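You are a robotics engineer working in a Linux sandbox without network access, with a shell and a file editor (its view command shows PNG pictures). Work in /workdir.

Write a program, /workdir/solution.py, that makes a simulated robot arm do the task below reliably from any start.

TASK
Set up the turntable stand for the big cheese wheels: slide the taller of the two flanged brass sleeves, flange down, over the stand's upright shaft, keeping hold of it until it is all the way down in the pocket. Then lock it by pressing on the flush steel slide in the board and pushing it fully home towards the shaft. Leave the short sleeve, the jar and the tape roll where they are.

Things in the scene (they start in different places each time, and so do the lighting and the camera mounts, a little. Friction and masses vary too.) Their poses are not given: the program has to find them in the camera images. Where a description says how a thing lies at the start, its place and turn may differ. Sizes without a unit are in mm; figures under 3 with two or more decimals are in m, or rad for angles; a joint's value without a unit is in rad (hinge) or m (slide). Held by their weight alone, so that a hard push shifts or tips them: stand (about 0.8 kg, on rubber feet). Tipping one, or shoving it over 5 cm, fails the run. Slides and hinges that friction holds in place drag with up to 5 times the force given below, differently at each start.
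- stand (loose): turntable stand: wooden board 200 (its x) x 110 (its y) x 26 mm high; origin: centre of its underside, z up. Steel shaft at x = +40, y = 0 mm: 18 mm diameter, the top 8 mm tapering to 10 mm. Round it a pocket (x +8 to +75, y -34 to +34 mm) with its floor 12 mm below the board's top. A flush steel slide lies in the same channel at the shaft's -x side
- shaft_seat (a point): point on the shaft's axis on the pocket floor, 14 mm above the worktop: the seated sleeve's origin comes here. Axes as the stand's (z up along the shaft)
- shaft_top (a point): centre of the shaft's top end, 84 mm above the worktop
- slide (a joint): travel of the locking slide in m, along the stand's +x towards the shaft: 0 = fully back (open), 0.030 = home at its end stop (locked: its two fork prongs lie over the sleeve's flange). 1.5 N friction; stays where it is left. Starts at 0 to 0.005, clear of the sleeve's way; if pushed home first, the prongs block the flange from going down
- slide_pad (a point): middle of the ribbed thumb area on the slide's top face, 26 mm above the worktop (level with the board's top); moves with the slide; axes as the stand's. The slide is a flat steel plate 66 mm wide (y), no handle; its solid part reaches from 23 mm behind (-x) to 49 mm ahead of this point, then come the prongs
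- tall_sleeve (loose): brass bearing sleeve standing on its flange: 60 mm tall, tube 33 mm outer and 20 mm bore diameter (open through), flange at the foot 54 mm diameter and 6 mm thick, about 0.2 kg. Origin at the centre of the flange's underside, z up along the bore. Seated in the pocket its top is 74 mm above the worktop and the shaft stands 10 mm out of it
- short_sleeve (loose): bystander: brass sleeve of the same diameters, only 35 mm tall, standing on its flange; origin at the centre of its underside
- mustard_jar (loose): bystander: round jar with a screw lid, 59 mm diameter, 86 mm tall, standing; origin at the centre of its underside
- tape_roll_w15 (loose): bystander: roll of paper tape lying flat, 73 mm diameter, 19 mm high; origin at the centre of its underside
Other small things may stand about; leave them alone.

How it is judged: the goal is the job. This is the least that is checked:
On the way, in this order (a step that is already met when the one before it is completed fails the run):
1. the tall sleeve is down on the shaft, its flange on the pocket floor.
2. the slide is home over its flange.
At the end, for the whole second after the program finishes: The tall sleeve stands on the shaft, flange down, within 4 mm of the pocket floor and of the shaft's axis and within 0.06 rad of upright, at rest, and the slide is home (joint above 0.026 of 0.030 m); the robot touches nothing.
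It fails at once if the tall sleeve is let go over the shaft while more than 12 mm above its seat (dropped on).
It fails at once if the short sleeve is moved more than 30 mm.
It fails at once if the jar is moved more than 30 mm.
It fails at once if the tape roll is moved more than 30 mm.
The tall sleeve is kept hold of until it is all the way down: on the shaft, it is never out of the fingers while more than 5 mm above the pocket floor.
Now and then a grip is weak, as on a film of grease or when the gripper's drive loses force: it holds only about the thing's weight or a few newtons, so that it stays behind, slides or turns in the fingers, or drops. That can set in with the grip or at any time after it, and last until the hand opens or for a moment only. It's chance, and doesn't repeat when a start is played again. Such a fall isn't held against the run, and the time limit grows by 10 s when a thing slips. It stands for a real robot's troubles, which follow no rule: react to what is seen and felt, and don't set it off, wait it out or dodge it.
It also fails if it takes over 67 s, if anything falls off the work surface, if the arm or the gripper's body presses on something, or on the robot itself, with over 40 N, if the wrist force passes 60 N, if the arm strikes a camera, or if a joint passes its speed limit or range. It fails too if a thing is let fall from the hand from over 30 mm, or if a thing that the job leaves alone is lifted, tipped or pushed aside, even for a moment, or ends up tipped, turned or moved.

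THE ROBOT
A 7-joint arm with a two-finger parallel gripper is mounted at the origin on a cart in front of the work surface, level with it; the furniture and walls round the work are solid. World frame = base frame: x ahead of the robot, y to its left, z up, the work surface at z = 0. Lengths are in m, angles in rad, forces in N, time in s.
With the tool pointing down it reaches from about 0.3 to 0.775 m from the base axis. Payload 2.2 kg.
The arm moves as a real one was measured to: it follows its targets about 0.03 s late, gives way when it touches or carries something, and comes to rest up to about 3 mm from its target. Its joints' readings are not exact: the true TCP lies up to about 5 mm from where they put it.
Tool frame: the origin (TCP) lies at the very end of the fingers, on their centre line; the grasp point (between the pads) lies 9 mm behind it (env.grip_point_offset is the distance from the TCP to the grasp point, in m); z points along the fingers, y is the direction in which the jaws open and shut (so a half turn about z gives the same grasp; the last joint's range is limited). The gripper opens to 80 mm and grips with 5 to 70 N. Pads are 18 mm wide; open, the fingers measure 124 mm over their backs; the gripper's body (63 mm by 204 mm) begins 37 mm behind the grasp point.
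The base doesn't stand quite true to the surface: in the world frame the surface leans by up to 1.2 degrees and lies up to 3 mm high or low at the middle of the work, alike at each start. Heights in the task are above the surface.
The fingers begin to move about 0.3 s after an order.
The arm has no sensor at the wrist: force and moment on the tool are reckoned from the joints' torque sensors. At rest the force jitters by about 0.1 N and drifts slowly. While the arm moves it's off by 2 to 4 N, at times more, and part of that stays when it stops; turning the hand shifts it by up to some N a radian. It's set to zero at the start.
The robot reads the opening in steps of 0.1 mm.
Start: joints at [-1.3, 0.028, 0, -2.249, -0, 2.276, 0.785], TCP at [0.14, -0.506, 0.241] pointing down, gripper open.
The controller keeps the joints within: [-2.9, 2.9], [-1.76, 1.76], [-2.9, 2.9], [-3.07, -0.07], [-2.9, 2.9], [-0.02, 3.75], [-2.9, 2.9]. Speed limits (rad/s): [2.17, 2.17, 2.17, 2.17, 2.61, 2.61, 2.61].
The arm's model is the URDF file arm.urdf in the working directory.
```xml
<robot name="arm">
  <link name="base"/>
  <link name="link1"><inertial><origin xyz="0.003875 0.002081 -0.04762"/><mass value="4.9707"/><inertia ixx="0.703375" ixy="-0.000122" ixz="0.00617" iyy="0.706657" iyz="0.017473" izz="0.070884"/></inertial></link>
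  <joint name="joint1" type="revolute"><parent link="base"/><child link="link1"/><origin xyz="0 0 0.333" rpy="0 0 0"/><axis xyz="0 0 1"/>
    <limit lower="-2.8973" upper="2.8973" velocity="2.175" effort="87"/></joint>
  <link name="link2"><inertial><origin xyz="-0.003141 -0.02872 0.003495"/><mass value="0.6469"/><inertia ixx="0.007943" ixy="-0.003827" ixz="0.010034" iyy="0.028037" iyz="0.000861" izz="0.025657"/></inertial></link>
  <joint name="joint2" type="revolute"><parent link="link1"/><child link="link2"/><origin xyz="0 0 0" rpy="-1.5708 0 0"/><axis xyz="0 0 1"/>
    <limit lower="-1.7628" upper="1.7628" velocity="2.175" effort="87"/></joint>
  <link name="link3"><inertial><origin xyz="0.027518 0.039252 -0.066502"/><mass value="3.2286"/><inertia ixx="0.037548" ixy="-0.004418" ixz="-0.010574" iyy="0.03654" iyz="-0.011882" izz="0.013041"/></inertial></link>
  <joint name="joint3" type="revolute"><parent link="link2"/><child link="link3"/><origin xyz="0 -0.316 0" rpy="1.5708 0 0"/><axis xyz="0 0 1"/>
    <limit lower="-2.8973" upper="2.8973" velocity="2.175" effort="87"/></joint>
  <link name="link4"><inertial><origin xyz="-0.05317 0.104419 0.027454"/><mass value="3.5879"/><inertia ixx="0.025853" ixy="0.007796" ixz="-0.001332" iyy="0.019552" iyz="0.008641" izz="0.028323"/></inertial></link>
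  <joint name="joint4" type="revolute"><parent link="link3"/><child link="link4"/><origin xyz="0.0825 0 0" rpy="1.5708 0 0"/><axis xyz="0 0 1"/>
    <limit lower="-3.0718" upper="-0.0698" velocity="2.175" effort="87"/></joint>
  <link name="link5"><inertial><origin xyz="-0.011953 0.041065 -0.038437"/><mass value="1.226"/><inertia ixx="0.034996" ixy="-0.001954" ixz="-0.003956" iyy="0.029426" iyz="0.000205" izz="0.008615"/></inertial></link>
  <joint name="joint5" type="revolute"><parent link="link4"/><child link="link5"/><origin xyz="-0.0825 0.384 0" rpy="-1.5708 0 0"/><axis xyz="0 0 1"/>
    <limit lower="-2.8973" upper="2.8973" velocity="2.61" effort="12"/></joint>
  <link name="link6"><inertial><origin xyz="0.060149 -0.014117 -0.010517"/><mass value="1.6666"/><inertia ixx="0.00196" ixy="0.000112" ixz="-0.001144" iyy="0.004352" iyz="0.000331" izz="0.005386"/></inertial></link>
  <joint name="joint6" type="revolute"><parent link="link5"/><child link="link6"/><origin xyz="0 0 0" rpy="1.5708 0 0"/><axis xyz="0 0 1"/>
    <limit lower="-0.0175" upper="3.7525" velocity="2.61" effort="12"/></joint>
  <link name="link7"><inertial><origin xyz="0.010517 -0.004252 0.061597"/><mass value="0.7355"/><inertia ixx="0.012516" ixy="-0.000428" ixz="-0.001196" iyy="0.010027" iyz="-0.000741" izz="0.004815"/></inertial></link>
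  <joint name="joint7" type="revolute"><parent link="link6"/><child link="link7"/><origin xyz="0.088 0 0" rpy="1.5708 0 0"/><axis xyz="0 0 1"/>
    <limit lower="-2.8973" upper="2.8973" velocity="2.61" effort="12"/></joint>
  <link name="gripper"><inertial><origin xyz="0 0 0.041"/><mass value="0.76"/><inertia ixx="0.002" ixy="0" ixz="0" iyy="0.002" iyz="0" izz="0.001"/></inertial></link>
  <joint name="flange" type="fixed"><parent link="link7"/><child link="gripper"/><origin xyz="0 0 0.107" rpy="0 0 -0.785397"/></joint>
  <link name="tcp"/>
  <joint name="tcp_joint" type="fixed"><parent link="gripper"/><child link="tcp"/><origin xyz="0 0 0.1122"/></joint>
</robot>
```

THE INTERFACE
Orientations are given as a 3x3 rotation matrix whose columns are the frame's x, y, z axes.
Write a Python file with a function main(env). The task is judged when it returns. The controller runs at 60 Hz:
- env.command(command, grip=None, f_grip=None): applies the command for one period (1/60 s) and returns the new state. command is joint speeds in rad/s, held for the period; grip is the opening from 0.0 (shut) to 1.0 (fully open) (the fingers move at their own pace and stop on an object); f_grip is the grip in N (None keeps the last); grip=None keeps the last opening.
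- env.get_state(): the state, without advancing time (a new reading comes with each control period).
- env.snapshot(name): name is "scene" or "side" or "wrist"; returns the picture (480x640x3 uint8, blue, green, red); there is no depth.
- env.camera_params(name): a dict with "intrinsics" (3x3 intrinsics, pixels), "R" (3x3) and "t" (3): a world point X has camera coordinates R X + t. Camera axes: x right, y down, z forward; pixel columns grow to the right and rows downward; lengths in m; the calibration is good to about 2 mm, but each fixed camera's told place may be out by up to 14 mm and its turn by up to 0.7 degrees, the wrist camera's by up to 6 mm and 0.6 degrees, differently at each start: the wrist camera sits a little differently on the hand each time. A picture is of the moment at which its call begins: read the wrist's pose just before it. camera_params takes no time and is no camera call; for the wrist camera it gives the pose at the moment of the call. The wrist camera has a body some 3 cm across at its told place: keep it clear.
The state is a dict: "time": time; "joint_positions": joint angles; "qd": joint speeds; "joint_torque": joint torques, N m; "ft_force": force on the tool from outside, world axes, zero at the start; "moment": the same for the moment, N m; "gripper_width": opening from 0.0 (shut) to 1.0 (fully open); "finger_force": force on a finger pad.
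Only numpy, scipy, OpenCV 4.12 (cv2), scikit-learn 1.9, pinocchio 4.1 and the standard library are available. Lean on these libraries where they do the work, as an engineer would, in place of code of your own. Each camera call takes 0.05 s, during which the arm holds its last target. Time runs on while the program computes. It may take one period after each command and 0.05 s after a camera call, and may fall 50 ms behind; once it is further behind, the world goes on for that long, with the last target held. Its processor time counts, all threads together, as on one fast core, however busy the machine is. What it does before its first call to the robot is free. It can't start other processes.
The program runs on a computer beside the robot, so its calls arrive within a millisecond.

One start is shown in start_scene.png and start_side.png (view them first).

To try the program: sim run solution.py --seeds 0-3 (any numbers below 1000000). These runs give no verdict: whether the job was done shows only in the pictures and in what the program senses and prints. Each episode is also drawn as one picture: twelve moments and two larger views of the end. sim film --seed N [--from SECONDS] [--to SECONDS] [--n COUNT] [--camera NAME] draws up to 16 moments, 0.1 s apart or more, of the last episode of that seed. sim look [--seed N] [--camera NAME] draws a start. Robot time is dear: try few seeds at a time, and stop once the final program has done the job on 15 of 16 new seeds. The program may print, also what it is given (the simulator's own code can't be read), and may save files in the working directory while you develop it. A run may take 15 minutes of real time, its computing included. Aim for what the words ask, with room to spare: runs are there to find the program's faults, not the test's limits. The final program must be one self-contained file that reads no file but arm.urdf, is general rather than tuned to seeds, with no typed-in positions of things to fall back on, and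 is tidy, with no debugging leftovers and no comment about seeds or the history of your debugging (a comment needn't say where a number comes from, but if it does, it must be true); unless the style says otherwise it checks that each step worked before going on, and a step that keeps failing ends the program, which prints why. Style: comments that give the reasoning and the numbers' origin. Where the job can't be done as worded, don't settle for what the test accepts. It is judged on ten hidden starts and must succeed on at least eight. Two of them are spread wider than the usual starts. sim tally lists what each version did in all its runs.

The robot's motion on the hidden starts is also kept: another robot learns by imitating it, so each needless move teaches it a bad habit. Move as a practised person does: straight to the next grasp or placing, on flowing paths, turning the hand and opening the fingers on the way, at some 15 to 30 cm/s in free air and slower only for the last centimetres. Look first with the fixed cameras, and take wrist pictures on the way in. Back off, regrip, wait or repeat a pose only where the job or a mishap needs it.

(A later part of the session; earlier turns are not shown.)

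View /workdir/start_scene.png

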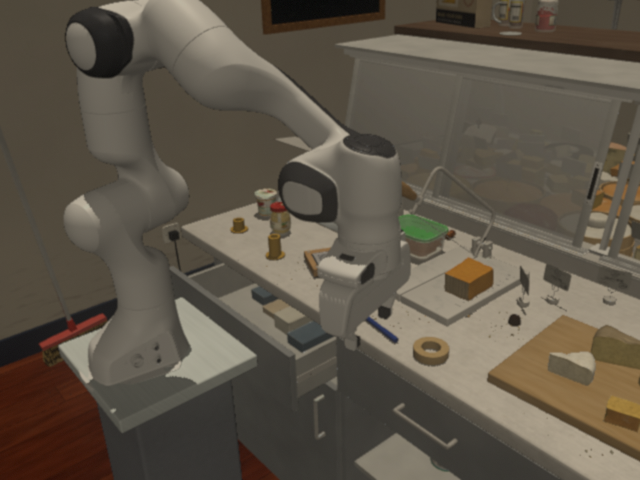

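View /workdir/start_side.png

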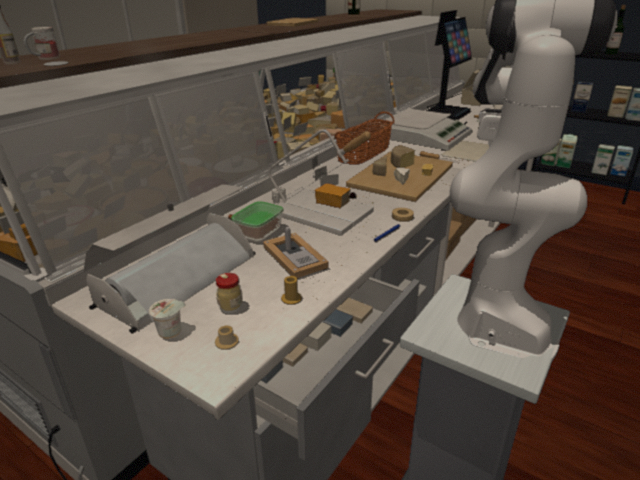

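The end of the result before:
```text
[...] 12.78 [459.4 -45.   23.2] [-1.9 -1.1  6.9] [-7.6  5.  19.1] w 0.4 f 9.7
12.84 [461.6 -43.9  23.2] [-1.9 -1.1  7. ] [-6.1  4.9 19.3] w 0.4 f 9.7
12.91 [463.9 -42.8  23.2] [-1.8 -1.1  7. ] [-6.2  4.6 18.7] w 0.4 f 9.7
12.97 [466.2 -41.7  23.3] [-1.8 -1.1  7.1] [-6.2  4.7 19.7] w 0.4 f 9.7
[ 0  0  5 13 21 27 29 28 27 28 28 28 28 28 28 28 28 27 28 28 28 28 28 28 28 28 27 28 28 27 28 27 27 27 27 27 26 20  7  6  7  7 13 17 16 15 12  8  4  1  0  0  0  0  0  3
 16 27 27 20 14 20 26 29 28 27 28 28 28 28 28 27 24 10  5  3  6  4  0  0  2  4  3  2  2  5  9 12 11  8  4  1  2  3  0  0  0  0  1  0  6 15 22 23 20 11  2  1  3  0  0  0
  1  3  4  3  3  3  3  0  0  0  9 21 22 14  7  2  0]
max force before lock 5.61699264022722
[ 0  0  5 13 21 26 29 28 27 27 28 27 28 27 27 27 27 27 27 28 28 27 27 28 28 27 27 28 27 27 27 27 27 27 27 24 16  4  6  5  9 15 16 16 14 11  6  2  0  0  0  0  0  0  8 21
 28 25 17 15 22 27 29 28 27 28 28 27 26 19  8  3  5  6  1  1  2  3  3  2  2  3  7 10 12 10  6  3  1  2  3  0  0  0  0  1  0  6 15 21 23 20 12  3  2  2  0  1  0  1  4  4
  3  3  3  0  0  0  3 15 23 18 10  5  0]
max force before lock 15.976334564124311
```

```bash
cd /workdir; sed -n '1,/^# -* the job/p' solution.py; awk 'length>112{print NR": "$0}' solution.py
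```

```text
"""Put the tall brass sleeve on the turntable stand's shaft and lock it with the slide.

The fixed cameras give rough places (good to a few cm). Wrist pictures taken on the way in
refine them by fitting the things' known outlines to colour edges. The held sleeve and the stand
are measured with the same camera, so its mounting error cancels where the fit is tight.
Contacts are made on force, and each step is confirmed by touch or by a picture.
"""
from collections import deque
from functools import cached_property
from itertools import product

import cv2
import numpy as np
import pinocchio as pin
from scipy.ndimage import gaussian_filter1d
from scipy.optimize import least_squares

cv2.setNumThreads(1)

MM = 1e-3
DT = 1 / 60
UP = np.array([0.0, 0.0, 1.0])
VERTICAL = np.arange(6) == 2      # picks the height out of a hand pose

# Sizes from the task description. Points on the stand are in the stand's frame.
TALL, SHORT, JAR_HEIGHT = 60 * MM, 35 * MM, 86 * MM
TUBE_RADIUS, FLANGE_RADIUS, JAR_RADIUS = 16.5 * MM, 27 * MM, 29.5 * MM
BOARD_TOP = 26 * MM
SEAT = np.array([40, 0, 14]) * MM
SHAFT_LENGTH = 70 * MM            # from the seat to the shaft's top
SLIDE_TRAVEL = 30 * MM
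FULL_OPENING = 80 * MM
BODY_HALF = np.array([31.5, 102]) * MM
BODY_SETBACK = 46 * MM            # from the fingertips to the gripper's body
LYING_TILT = np.pi / 2 + np.arctan((FLANGE_RADIUS - TUBE_RADIUS) / TALL)   # resting on both rims

# Measured in pictures.
PAD_OPEN_X = -60.5 * MM           # middle of the ribs with the slide fully back
RIBS = np.arange(-3, 4) * 4 * MM  # seven dark ribs about that middle

# The counter's edge, and keep-out boxes (x from, y from, y to, height) round the fittings at its
# back. Their faces were found in pictures and by touch, and rounded outwards.
FRONT_OF_COUNTER = 0.35
FITTINGS = ((0.67, 0.07, 0.60, 0.24),       # paper dispenser
            (0.66, -0.12, 0.07, 0.09),      # tub
            (0.42, -0.45, -0.215, 0.35))    # wire cutter with its raised handle

GRIP_HEIGHT = 38 * MM     # fingertips above the flange's underside: the 18 mm pads lie wholly on
                          # the tube, and the gripper's body stays 84 mm above the worktop
HIGH_GRIP = 48 * MM       # in a tight spot: 12 mm of pad on the tube, the body 8 mm over the jar
GRIP_FORCE = 45.0         # some twenty times the sleeve's weight
PICK_OPENING = 60 * MM    # 13 mm of room on each side of the tube
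LOOSE_OPENING = 48 * MM   # 7 mm on each side: to let go, and to get at a fallen sleeve
CARRY_HEIGHT = 110 * MM   # flange above the worktop: clears jar and shaft even if the sleeve
                          # slides 22 mm, to the very end of the fingers
LOOK_HEIGHT = 0.15        # fingertips above the worktop for the first wrist picture of the sleeve
SEARCH_HEIGHT = 0.20      # the same when looking for a dropped sleeve
SPEED = 0.28              # m/s in free air
HOVER = 9 * MM            # flange over the shaft's top for the last look
PRESS = 20.0              # N on the slide: beats its 7.5 N of drag at a friction of 0.4
STIFFNESS = 2700.0        # N/m, measured pressing down on the slide
TRIES = 4


class Failure(Exception):
    """A step cannot be done; the message says why."""


class NoRoom(Failure):
    """The hand does not fit where it is needed."""


class Mishap(Exception):
    """A step went wrong in a way that another try may mend; the message says how."""


# ---------------------------------------------------------------- geometry

def rot_z(angle):
    return pin.exp3(angle * UP)


def heading(rotation):
    return np.arctan2(rotation[1, 0], rotation[0, 0])


def wrap(angle):
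    return (angle + np.pi) % (2 * np.pi) - np.pi


def placed(pose, points):
    return points @ pose.rotation.T + pose.translation


def turn_between(a, b):
    """Rotation vector of the shortest turn from direction a to direction b."""
    return pin.log3(pin.Quaternion.FromTwoVectors(a, b).matrix())


def stands_upright(pose):
    return pose.rotation[2, 2] > np.cos(0.1)


def ring(radius, z, n=40):
    angle = np.arange(n) * 2 * np.pi / n
    return np.c_[radius * np.cos(angle), radius * np.sin(angle), np.full(n, z)]


def cylinder(radius, bottom, top):
    return np.vstack([ring(radius, bottom), ring(radius, top)])


def rectangle(x0, x1, half_y, z, nx=7, ny=4):
    """Points round a rectangle that is symmetric in y."""
    ys = np.linspace(-half_y, half_y, ny + 2)[1:-1]
    return np.array([(x, s * half_y, z) for x in np.linspace(x0, x1, nx) for s in (-1, 1)]
                    + [(x, y, z) for x in (x0, x1) for y in ys])


def square_grid(half, step):
    span = np.arange(-half, half + step / 2, step)
    return np.array([(x, y, 0.0) for x in span for y in span])


def reachable_grid(step):
    """Places on the worktop's plane that lie in front of the robot and within its reach."""
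    x, y = np.meshgrid(np.arange(0.25, 0.8, step), np.arange(-0.7, 0.7, step))
    near = (np.hypot(x, y) > 0.28) & (np.hypot(x, y) < 0.82)
    return np.c_[x[near], y[near], np.zeros(near.sum())]


def sleeve_solids(height=TALL):
    """Flange and tube as convex point sets, trimmed for the 1 mm bevels seen in the pictures."""
    return [cylinder(26.7 * MM, 2 * MM, 4.5 * MM), cylinder(16.4 * MM, 6 * MM, height - MM)]


JAR_LID = [cylinder(27.5 * MM, 73 * MM, JAR_HEIGHT - MM)]
# The wood only: the board is bevelled and its lowest 5 mm are rubber feet and bevel.
BOARD = [np.array([(x, y, z) for x in (-99.7, 99.7) for y in (-54.7, 54.7) for z in (5, 25.3)]) * MM]


# ---------------------------------------------------------------- pictures

class View:
    """A picture with its camera's pose, and the colour maps drawn from it."""

    def __init__(self, image, intrinsics, camera):
        self.image, self.intrinsics, self.camera = image, np.asarray(intrinsics), camera

    def project(self, points):
        u = (points - self.camera.translation) @ (self.camera.rotation @ self.intrinsics.T)
        return u[..., :2] / u[..., 2:]

    def sample(self, layer, points):
        return pixels(layer, self.project(points))

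    @cached_property
    def channels(self):
        """Blue, green and red, balanced on the greyer half of the picture (mostly worktop)."""
        patch = self.image[160:330:6, ::8].reshape(-1, 3).astype(np.float32) + 1
        greyness = patch.min(1) / patch.max(1)
        white = np.median(patch[greyness >= np.median(greyness)], axis=0)
        smooth = cv2.GaussianBlur(self.image, (3, 3), 0.6)
        return [c.astype(np.float32) / w for c, w in zip(cv2.split(smooth), white)]

    @cached_property
    def saturation_hue(self):
        """Ratios of the channels, which shadows leave alone. Hue: 0 is red, 1 is yellow."""
        b, g, r = self.channels
        return np.clip((r - b) / np.maximum(r, 0.15), 0, 1), (g - b) / np.maximum(r - b, 0.02)

    @cached_property
    def warm(self):
        """About 0.8 on brass, 0.5 on the board's wood, 0 on grey things and the red floor."""
        saturation, hue = self.saturation_hue
        return saturation * np.clip((hue - 0.32) / 0.08, 0, 1) * (hue < 1.2)

    @cached_property
    def red(self):
        saturation, hue = self.saturation_hue
        return saturation * (hue < 0.25)

    @cached_property
    def tint(self):
        """Linear in the pixel values, so a blurred edge is steepest just where it truly lies."""
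        b, g, r = self.channels
        return (r + g) / 2 - b

    @cached_property
    def dark(self):
        return -np.log(self.channels[1] + 0.03)


def pixels(layer, uv):
    u = np.clip(np.rint(uv[..., 0]), 0, layer.shape[1] - 1).astype(int)
    v = np.clip(np.rint(uv[..., 1]), 0, layer.shape[0] - 1).astype(int)
    return layer[v, u]


def told_camera(env, name):
    params = env.camera_params(name)
    return params["intrinsics"], pin.SE3(np.array(params["R"]), np.array(params["t"])).inverse()


def fixed_view(env, name):
    return View(env.snapshot(name), *told_camera(env, name))


# ---------------------------------------------------------------- rough search (fixed cameras)

def silhouette_template(view, solids, place):
    """The solids' filled outline at that place, and the pixel of the template's corner."""
    hulls = [cv2.convexHull(view.project(s + place).astype(np.float32)) for s in solids]
    corners = np.vstack(hulls)[:, 0]
    low, high = np.floor(corners.min(0)).astype(int) - 4, np.ceil(corners.max(0)).astype(int) + 5
    fine = np.zeros((high - low)[::-1] * 4, np.uint8)
    for hull in hulls:
        cv2.fillConvexPoly(fine, np.rint((hull - low) * 4 + 1.5).astype(np.int32), 255)
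    template = cv2.resize(fine, None, fx=0.25, fy=0.25, interpolation=cv2.INTER_AREA)
    return cv2.GaussianBlur(template.astype(np.float32), (3, 3), 0.8), low


def standing_matches(view, layer, solids):
    """(correlation, place) of the solids standing on the worktop, best first."""
    size = np.array(layer.shape[::-1])
    places = reachable_grid(4 * MM)
    middle = view.project(places + solids[-1].mean(0))
    places = places[(pixels(layer, middle) > 0.22) & (middle > 0).all(1) & (middle < size).all(1)]
    cells = np.floor(places[:, :2] / 0.08) @ [100, 1]   # one template serves 8 cm of worktop
    matches = []
    for cell in np.unique(cells):
        group = places[cells == cell]
        template, corner = silhouette_template(view, solids, group.mean(0))
        corners = np.rint(view.project(group) - view.project(group.mean(0)) + corner).astype(int)
        low = np.maximum(corners.min(0), 0)
        high = np.minimum(corners.max(0) + template.shape[::-1], size)
        if (high - low >= template.shape[::-1]).all():
            window = layer[low[1]:high[1], low[0]:high[0]]
            score = pixels(cv2.matchTemplate(window, template, cv2.TM_CCOEFF_NORMED), corners - low)
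            matches.append((score.max(), group[score.argmax()]))
    return sorted(matches, key=lambda match: -match[0])


def spot_sleeves(view):
    """For the tall and the short outline, the best match where the other does not match better."""
    tall, short = (standing_matches(view, view.warm, sleeve_solids(h)) for h in (TALL, SHORT))

    def best(matches, rivals):
        for score, place in matches:
            rival = max((s for s, p in rivals if np.linalg.norm(p - place) < 0.03), default=0)
            if score > max(rival, 0.8):     # clear views score over 0.85, other things up to 0.8
                return score, place
        return None

    return best(tall, short), best(short, tall)


def spot_jar(view):
    matches = standing_matches(view, view.red, JAR_LID)
    return matches[0] if matches and matches[0][0] > 0.7 else None


def fuse(views, spots):
    """One place from the cameras' (score, place) findings, or None if none saw the thing."""
    seen = [(view, *spot) for view, spot in zip(views, spots) if spot]
    if not seen:
        return None
    best = max(seen, key=lambda s: s[1])[2]
    weights, total = np.zeros((2, 2)), np.zeros(2)
    for view, _, place in seen:
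        if np.linalg.norm(place - best) < 0.09:
            # A slanting view is some three times less sure along its line of sight than across.
            sight = (place - view.camera.translation)[:2]
            weight = np.eye(2) - 0.9 * np.outer(sight, sight) / (sight @ sight)
            weights += weight
            total += weight @ place[:2]
    return np.r_[np.linalg.solve(weights, total), 0]


def match_board(view, places, yaws):
    """(score, pose) of the best fit of a wooden frame with steel inside and worktop outside."""
    wood = np.clip(view.warm / 0.3, 0, 1)
    frame = rectangle(-0.092, 0.09, 0.045, BOARD_TOP)
    channel = rectangle(-0.065, 0.03, 0.02, BOARD_TOP, 5, 1)
    above, below = (rectangle(-0.113, 0.113, 0.068, z) for z in (BOARD_TOP, 0))
    best = (-np.inf, None)
    for yaw in yaws:
        on, inside, high, low = (view.sample(wood, places[:, None] + points @ rot_z(yaw).T)
                                 for points in (frame, channel, above, below))
        score = on.mean(1) - (inside.mean(1) + np.minimum(high, low).mean(1)) / 2
        if score.max() > best[0]:
            best = (score.max(), pin.SE3(rot_z(yaw), places[score.argmax()]))
    return best


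def spot_stand(view):
    """(score, pose) of the stand anywhere within reach."""
    places = reachable_grid(12 * MM)
    wood_round = view.sample(view.warm, places[:, None] + ring(0.07, BOARD_TOP, 12)) > 0.2
    places = places[(wood_round.mean(1) > 0.15) & (view.sample(view.warm, places + BOARD_TOP * UP) < 0.2)]
    if not len(places):
        return 0, None
    _, pose = match_board(view, places, np.arange(-np.pi / 2, np.pi / 2, 0.15))
    score, pose = match_board(view, pose.translation + square_grid(12 * MM, 3 * MM),
                              heading(pose.rotation) + np.arange(-4, 5) * 0.035)
    # The pocket's end (+x) is darker than the slide's end.
    turned = pose * pin.SE3(rot_z(np.pi), np.zeros(3))
    pocket = rectangle(0.03, 0.065, 0.02, BOARD_TOP, 4, 2)
    return score, max(pose, turned, key=lambda p: view.sample(view.dark, placed(p, pocket)).mean())


# ---------------------------------------------------------------- fine fit (wrist camera)
# An outline is an array of (point, direction) pairs in the thing's frame, running clockwise
# round it in the picture.

def segment(a, b, n):
    a, b = np.asarray(a, float), np.asarray(b, float)
    along = (np.arange(n)[:, None] + 0.5) / n
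    return np.stack([a + along * (b - a), np.tile(b - a, (n, 1))], axis=1)


def silhouette(view, pose, solids):
    """Outline of a union of convex solids, a point about every 6 pixels."""
    flat = [view.project(placed(pose, solid)).astype(np.float32) for solid in solids]
    hulls = [cv2.convexHull(uv, returnPoints=False)[:, 0] for uv in flat]
    parts = []
    for k, (solid, uv, hull) in enumerate(zip(solids, flat, hulls)):
        part = np.vstack([segment(solid[i], solid[j], max(1, int(np.linalg.norm(uv[i] - uv[j]) / 6)))
                          for i, j in zip(hull, np.roll(hull, -1))])
        for other in set(range(len(solids))) - {k}:
            cover = flat[other][hulls[other]]
            part = part[[cv2.pointPolygonTest(cover, tuple(p), True) < -2
                         for p in view.project(placed(pose, part[:, 0]))]]
        parts.append(part)
    return np.vstack(parts)


def sleeve_outline(view, pose):
    return silhouette(view, pose, sleeve_solids())


def stand_outline(view, pose):
    """The wood's outer and inner border. Where a pocket wall shows, the wood ends at its foot."""
    x, y, _ = pose.actInv(view.camera.translation) / MM
    left, right, far = (14 if shows else 25.2 for shows in (y < 34, y > -34, x < 75))
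    inner = [segment((68, 34, left), (20, 34, left), 10), segment((20, -34, right), (68, -34, right), 10),
             segment((75, -25, far), (75, 25, far), 12),
             segment((0, 34, 25), (-75, 34, 25), 12), segment((-75, -34, 25), (0, -34, 25), 12)]
    return np.vstack([silhouette(view, pose, BOARD), np.vstack(inner) * MM])
< truncated lines 350-370 >
...hifts, gap):
    """The pose, shifted so that the layer is highest inside the outline and lowest outside it."""
    _, normal = outline_pixels(view, pose, outline)
    at = view.project(placed(pose, outline[:, 0]) + shifts[:, None])
    contrast = np.clip(pixels(layer, at - gap * normal) - pixels(layer, at + gap * normal), -0.7, 0.7)
    return pin.SE3(pose.rotation, pose.translation + shifts[contrast.mean(1).argmax()])


def find_edges(layer, sharp, at, normal, reach):
    """Offset along each normal of the steepest fall in the layer, and whether it is a real one."""
    steps = np.arange(-reach - 3, reach + 3.1, 0.5)
    uv = (at[:, None] + normal[:, None] * steps[:, None]).astype(np.float32)
    fall, sharp_fall = (-np.gradient(cv2.remap(m, uv, None, cv2.INTER_LINEAR, borderMode=cv2.BORDER_REPLICATE),
                                     0.5, axis=1) for m in (layer, sharp))
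    peak = (fall * (1 - 0.3 * abs(steps) / reach))[:, 6:-6].argmax(1)[:, None] + 6
    around = peak + np.arange(-4, 5)
    weight = np.take_along_axis(sharp_fall, around, 1) ** 2 + 1e-12
    return np.average(steps[around], 1, weight), np.take_along_axis(fall, peak, 1)[:, 0] > 0.03


def fit_outline(view, model, prior, sigma, reaches=(10, 4, 2), layers=None, hidden=None):
    """Fit a pose to the picture's edges; return it with the share of the outline that was found.

    sigma is the prior's spread (shift and turn, in the thing's frame), reaches are the search
    distances of successive rounds in pixels, and hidden is a polygon that covers the thing.
    """
    layers = layers or (view.warm, view.tint)

    def pose_of(x):
        return prior * pin.SE3(pin.exp3(x[3:] * sigma[3:]), x[:3] * sigma[:3])

    x = np.zeros(6)
    for reach in reaches:
        outline = model(view, pose_of(x))
        at, normal = outline_pixels(view, pose_of(x), outline)
        shown = (at > 3).all(1) & (at < [636, 425]).all(1)    # the gripper's body covers the rest
        if hidden is not None:
            shown &= [cv2.pointPolygonTest(hidden, tuple(p), True) < -4 for p in at]
        offset, found = find_edges(*layers, at, normal, reach)
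        use = shown & found
        if use.sum() < 12:
            return prior, 0.0
        points, edges, normal = outline[use, 0], (at + normal * offset[:, None])[use], normal[use]

        def misses(x):
            return ((view.project(placed(pose_of(x), points)) - edges) * normal).sum(1)

        def residuals(x):   # Cauchy loss on the edges, a plain Gaussian on the prior
            miss = misses(x) / (reach / 4)
            return np.r_[np.sign(miss) * np.sqrt(np.log1p(miss ** 2)) * reach / 4, x]

        x = least_squares(residuals, x, method="lm", xtol=1e-3, ftol=1e-3).x
    # An edge counts if it is within the pixel noise or, close up, within the sleeve's facets.
    distance = np.linalg.norm(placed(pose_of(x), points) - view.camera.translation, axis=1)
    tolerance = np.maximum(1.2, 0.6 * MM * view.intrinsics[0, 0] / distance)
    return pose_of(x), (abs(misses(x)) < tolerance).sum() / shown.sum()


def spread(across, along, tilt, spin):
    """A prior's spread, for shifts and turns across and along the thing's z axis."""
    return np.array([across, across, along, tilt, tilt, spin])


def find_fallen_sleeve(view, around, short_sleeve):
    """Pose of the sleeve, standing, lying or propped up near that point; None if not found."""
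    # Brass is the warmest thing in sight; wood has at most three quarters of its warmth.
    brass = np.clip(view.warm / max(np.percentile(view.warm, 99.7), 0.6) - 0.72, 0, 0.2) * 4
    grid = square_grid(0.22, 4 * MM)

    def fit(azimuth, tilt, height, sigma):
        middles = view.project(around + grid + height * UP)
        likely = pixels(brass, middles) > 0.3
        if short_sleeve is not None:
            likely &= np.linalg.norm(middles - view.project(short_sleeve + SHORT / 2 * UP), axis=1) > 45
        if not likely.any():
            return None, 0.0
        rotation = rot_z(azimuth) @ pin.exp3(np.array([0, tilt, 0]))
        guess = pin.SE3(rotation, around + height * UP - rotation[:, 2] * TALL / 2)
        guess.translation += grid[likely].mean(0)
        guess = best_shift(view, brass, guess, sleeve_outline(view, guess), grid[likely] - grid[likely].mean(0), 4)
        return fit_outline(view, sleeve_outline, guess, sigma, (14, 8, 4, 2), (brass, view.tint))

    # Better defined poses come first: standing, lying, and then propped on the board or perched
    # on the shaft's tip. The heights are those of the sleeve's middle.
    azimuths = np.arange(12) * np.pi / 6
    for guesses in ([(0, 0, TALL / 2 + z, spread(0.01, 0.01, 0.005, 1e-4)) for z in (0, BOARD_TOP)],
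                    [(a, LYING_TILT, 21 * MM, np.array([3 * MM, 0.01, 0.01, 0.2, 0.01, 1e-4])) for a in azimuths],
                    [(a, tilt, height, spread(0.01, 0.01, 0.2, 1e-4)) for a in azimuths
                     for tilt, height in ((1.3, 0.038), (0.7, 0.045), (0.5, 0.105))]):
        pose, support = max((fit(*guess) for guess in guesses), key=lambda result: result[1])
        if support > 0.75:
            return pose
    return pose if support > 0.65 else None     # propped on the stand, it is partly hidden


def slide_position(view, stand):
    """The slide's travel, from where its ribs lie on the board; None if they do not show."""
    step = 0.25 * MM
    x, y = np.meshgrid(np.arange(-0.084, -0.006, step), np.arange(-0.016, 0.016, MM))
    uv = view.project(placed(stand, np.stack([x, y, np.full_like(x, BOARD_TOP)], -1)))
    strip = cv2.remap(view.dark, uv.astype(np.float32), None, cv2.INTER_LINEAR)
    lines = np.median(strip - gaussian_filter1d(strip, 2 * MM / step), axis=0)   # drops shadows
    span = np.arange(-0.018, 0.018, step)
    ribs = np.exp(-((span[:, None] - RIBS) / MM) ** 2).sum(1)
    ribs -= gaussian_filter1d(ribs, 2 * MM / step)
    score = cv2.matchTemplate(np.float32([lines]), np.float32([ribs]), cv2.TM_CCOEFF_NORMED)[0]
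    return x[0, score.argmax()] - span[0] - PAD_OPEN_X if score.max() > 0.6 else None


# ---------------------------------------------------------------- the arm

def tool_frame(pose):
    """Tool frame of a pose (x, y, z, tilt about x, tilt about y, yaw); no tilt points down."""
    return pin.SE3(pin.exp3(np.r_[pose[3:5], 0]) @ rot_z(pose[5]) @ np.diag([1.0, -1, -1]), pose[:3].copy())


def tool_pose(frame, near_yaw):
    tilt = turn_between(-UP, frame.rotation[:, 2])
    yaw = heading(pin.exp3(-tilt) @ frame.rotation)
    return np.r_[frame.translation, tilt[:2], near_yaw + wrap(yaw - near_yaw)]


def shift(vector):
    """The change of pose that only moves the tool."""
    return np.r_[vector, 0, 0, 0]


def box_points(low, high):
    return np.stack(np.meshgrid(*[np.linspace(a, b, int((b - a) / 0.012) + 2) for a, b in zip(low, high)]), -1).reshape(-1, 3)


def hand_points(camera):
    """Points that fill the opened fingers, the body, the wrist and the camera, in the tool frame."""
    inner = LOOSE_OPENING / 2
    finger = np.vstack([box_points((-9 * MM, inner, -18 * MM), (9 * MM, inner + 14 * MM, 0)),
                        box_points((-10 * MM, inner, -BODY_SETBACK), (10 * MM, inner + 22 * MM, -25 * MM))])
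    return np.vstack([finger, finger * [1, -1, 1], box_points((*-BODY_HALF, -0.12), (*BODY_HALF, -BODY_SETBACK)),
                      cylinder(0.05, -0.2, -0.12), box_points(camera - 15 * MM, camera + 15 * MM)])


class Stroke:
    """A change of pose that speeds up and slows down along half cosines, cruising in between."""

    def __init__(self, start, duration, change, ramp, bow):
        self.start, self.duration, self.change, self.bow = start, duration, change, bow
        self.ramp = min(ramp, duration / 2)
        self.end = start + duration

    def at(self, time):
        def ramped(t):
            t = max(t, 0)
            return t - self.ramp / 2 if t > self.ramp else (t - np.sin(np.pi * t / self.ramp) * self.ramp / np.pi) / 2

        t, span = time - self.start, self.duration - self.ramp
        done = (ramped(t) - ramped(t - span)) / span
        return done * self.change + 4 * done * (1 - done) * self.bow


class Arm:
    """Cartesian motion as a sum of overlapping strokes: corners round off by themselves, and a
    correction from a picture blends into the move that is under way."""

    JOINT_SPEED = 0.8 * np.array([2.17] * 4 + [2.61] * 3)

    def __init__(self, env, model):
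        self.env, self.model, self.data = env, model, model.createData()
        self.tcp = model.getFrameId("tcp")
        self.state = env.get_state()
        self.q = np.array(self.state["joint_positions"])
        self.base = tool_pose(self.frame, 0.0)
        self.strokes, self.clock = [], 0.0
        self.forces = deque([self.state["ft_force"]], maxlen=4)
        self.opening, self.grip_force = FULL_OPENING, GRIP_FORCE
        self.watch = None       # called after each period; raises to break a move off

    def forward(self, q):
        pin.framesForwardKinematics(self.model, self.data, q)
        return self.data.oMf[self.tcp].copy()

    @property
    def frame(self):
        return self.forward(np.array(self.state["joint_positions"]))

    @property
    def force(self):
        """Outside force on the tool, averaged over a few periods against the jitter."""
        return np.mean(self.forces, axis=0)

    @property
    def width(self):
        return self.state["gripper_width"] * FULL_OPENING

    @property
    def goal(self):
        return self.base + sum(stroke.change for stroke in self.strokes)

    @property
    def time_left(self):
        return max((stroke.end for stroke in self.strokes), default=self.clock) - self.clock

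    def target(self, ahead=0.0):
        return self.base + sum(stroke.at(self.clock + ahead) for stroke in self.strokes)

    def add(self, change, duration, delay=0.0, ramp=0.6, bow=0.0):
        self.strokes.append(Stroke(self.clock + delay, duration, change, ramp, bow))

    def move(self, change, speed=SPEED, delay=0.0, ramp=0.6, bow=0.0):
        """Add a stroke that cruises at that speed (and turns at up to 1 rad/s); give its duration."""
        cruise = max(np.linalg.norm(change[:3]) / speed, np.linalg.norm(change[3:]))
        duration = cruise + ramp if cruise > ramp else max(2 * np.sqrt(cruise * ramp), 0.25)
        self.add(change, duration, delay, ramp, bow)
        return duration

    def brake(self, duration=0.1):
        """Drop the planned strokes and run out smoothly from the present speed."""
        here = self.target()
        run_out = (self.target(DT) - here) / DT * duration / 2
        self.base = here - run_out
        self.strokes = [Stroke(self.clock - duration, 2 * duration, 2 * run_out, duration, 0.0)]

    def yield_to(self, force):
        """Shift the target along a force for one period; it dies away in about a quarter second."""
        self.base = self.base + shift(force / STIFFNESS * DT / 0.25)

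    def solve(self, pose, q):
        """Damped Newton steps to the pose; the spare freedom keeps the elbow up (joint 3 at 0)."""
        wanted, q = tool_frame(pose), q.copy()
        for _ in range(2):
            frame = self.forward(q)
            jacobian = pin.computeFrameJacobian(self.model, self.data, q, self.tcp, pin.LOCAL_WORLD_ALIGNED)
            error = np.r_[wanted.translation - frame.translation, pin.log3(wanted.rotation @ frame.rotation.T)]
            inverse = jacobian.T @ np.linalg.inv(jacobian @ jacobian.T + 1e-5 * np.eye(6))
            q += inverse @ error - (np.eye(7) - inverse @ jacobian)[2] * 0.03 * q[2]
        return np.clip(q, self.model.lowerPositionLimit + 0.03, self.model.upperPositionLimit - 0.03)

    def trace(self, poses):
        """Follow the poses in thought: the wrist joint's place at each; None if out of reach."""
        q, wrists = self.q, []
        for start, end in zip([self.goal] + poses, poses):
            for pose in np.linspace(start, end, 25):
                q, before = self.solve(pose, q), q
                miss = pin.log6(self.forward(q).actInv(tool_frame(pose))).vector
                if np.linalg.norm(miss) > 0.005 or abs(q - before).max() > 0.3:
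                    return None
            wrists.append(self.data.oMi[6].translation.copy())
        return np.array(wrists)

    def step(self, lead=0.0):
        self.clock += DT
        self.base = self.base + sum(s.change for s in self.strokes if s.end <= self.clock)
        self.strokes = [s for s in self.strokes if s.end > self.clock]
        speeds = (self.solve(self.target(lead), self.q) - self.q) / DT
        speeds /= max(1.0, np.max(abs(speeds) / self.JOINT_SPEED))
        self.state = self.env.command(speeds, self.opening / FULL_OPENING, self.grip_force)
        self.q += speeds * DT
        self.forces.append(self.state["ft_force"])
        if self.watch:
            self.watch()

    def picture(self):
        """A wrist picture and the tool's frame in it. The target stands still for three periods
        meanwhile, so it is first sent halfway ahead, and the arm glides on without a jolt."""
        self.step(lead=1.5 * DT)
        # Motion blur makes a picture look up to 15 ms old, depending on the start; take half.
        frame = self.forward(self.state["joint_positions"] - 0.007 * self.state["qd"])
        image = self.env.snapshot("wrist")
        self.clock += 3 * DT
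        return frame, image

    def run(self, until=lambda: False, seconds=None, leave=0.0):
        """Run for some seconds, or until the strokes have `leave` s left; True if `until` held."""
        end = self.clock + (self.time_left - leave if seconds is None else seconds)
        while self.clock < end - 1e-9:
            self.step()
            if until():
                return True
        return False


# ---------------------------------------------------------------- the job
449:         guess = best_shift(view, brass, guess, sleeve_outline(view, guess), grid[likely] - grid[likely].mean(0), 4)
456:                     [(a, LYING_TILT, 21 * MM, np.array([3 * MM, 0.01, 0.01, 0.2, 0.01, 1e-4])) for a in azimuths],
498:     return np.stack(np.meshgrid(*[np.linspace(a, b, int((b - a) / 0.012) + 2) for a, b in zip(low, high)]), -1).reshape(-1, 3)
506:     return np.vstack([finger, finger * [1, -1, 1], box_points((*-BODY_HALF, -0.12), (*BODY_HALF, -BODY_SETBACK)),
521:             return t - self.ramp / 2 if t > self.ramp else (t - np.sin(np.pi * t / self.ramp) * self.ramp / np.pi) / 2
736:             pose, support = fit_outline(view, lambda v, p: silhouette(v, p, JAR_LID), pin.SE3(np.eye(3), self.jar),
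793:         for place, radius, height in ((self.jar, JAR_RADIUS, JAR_HEIGHT), (self.short_sleeve, FLANGE_RADIUS, SHORT),
863:             firm = arm.run(lambda: arm.time_left <= 0 and arm.state["finger_force"] > 0.7 * GRIP_FORCE, seconds=1.1)
1011:                     wrists = self.arm.trace([self.raised(take), take, self.raised(take), self.raised(put), put] + again)
```

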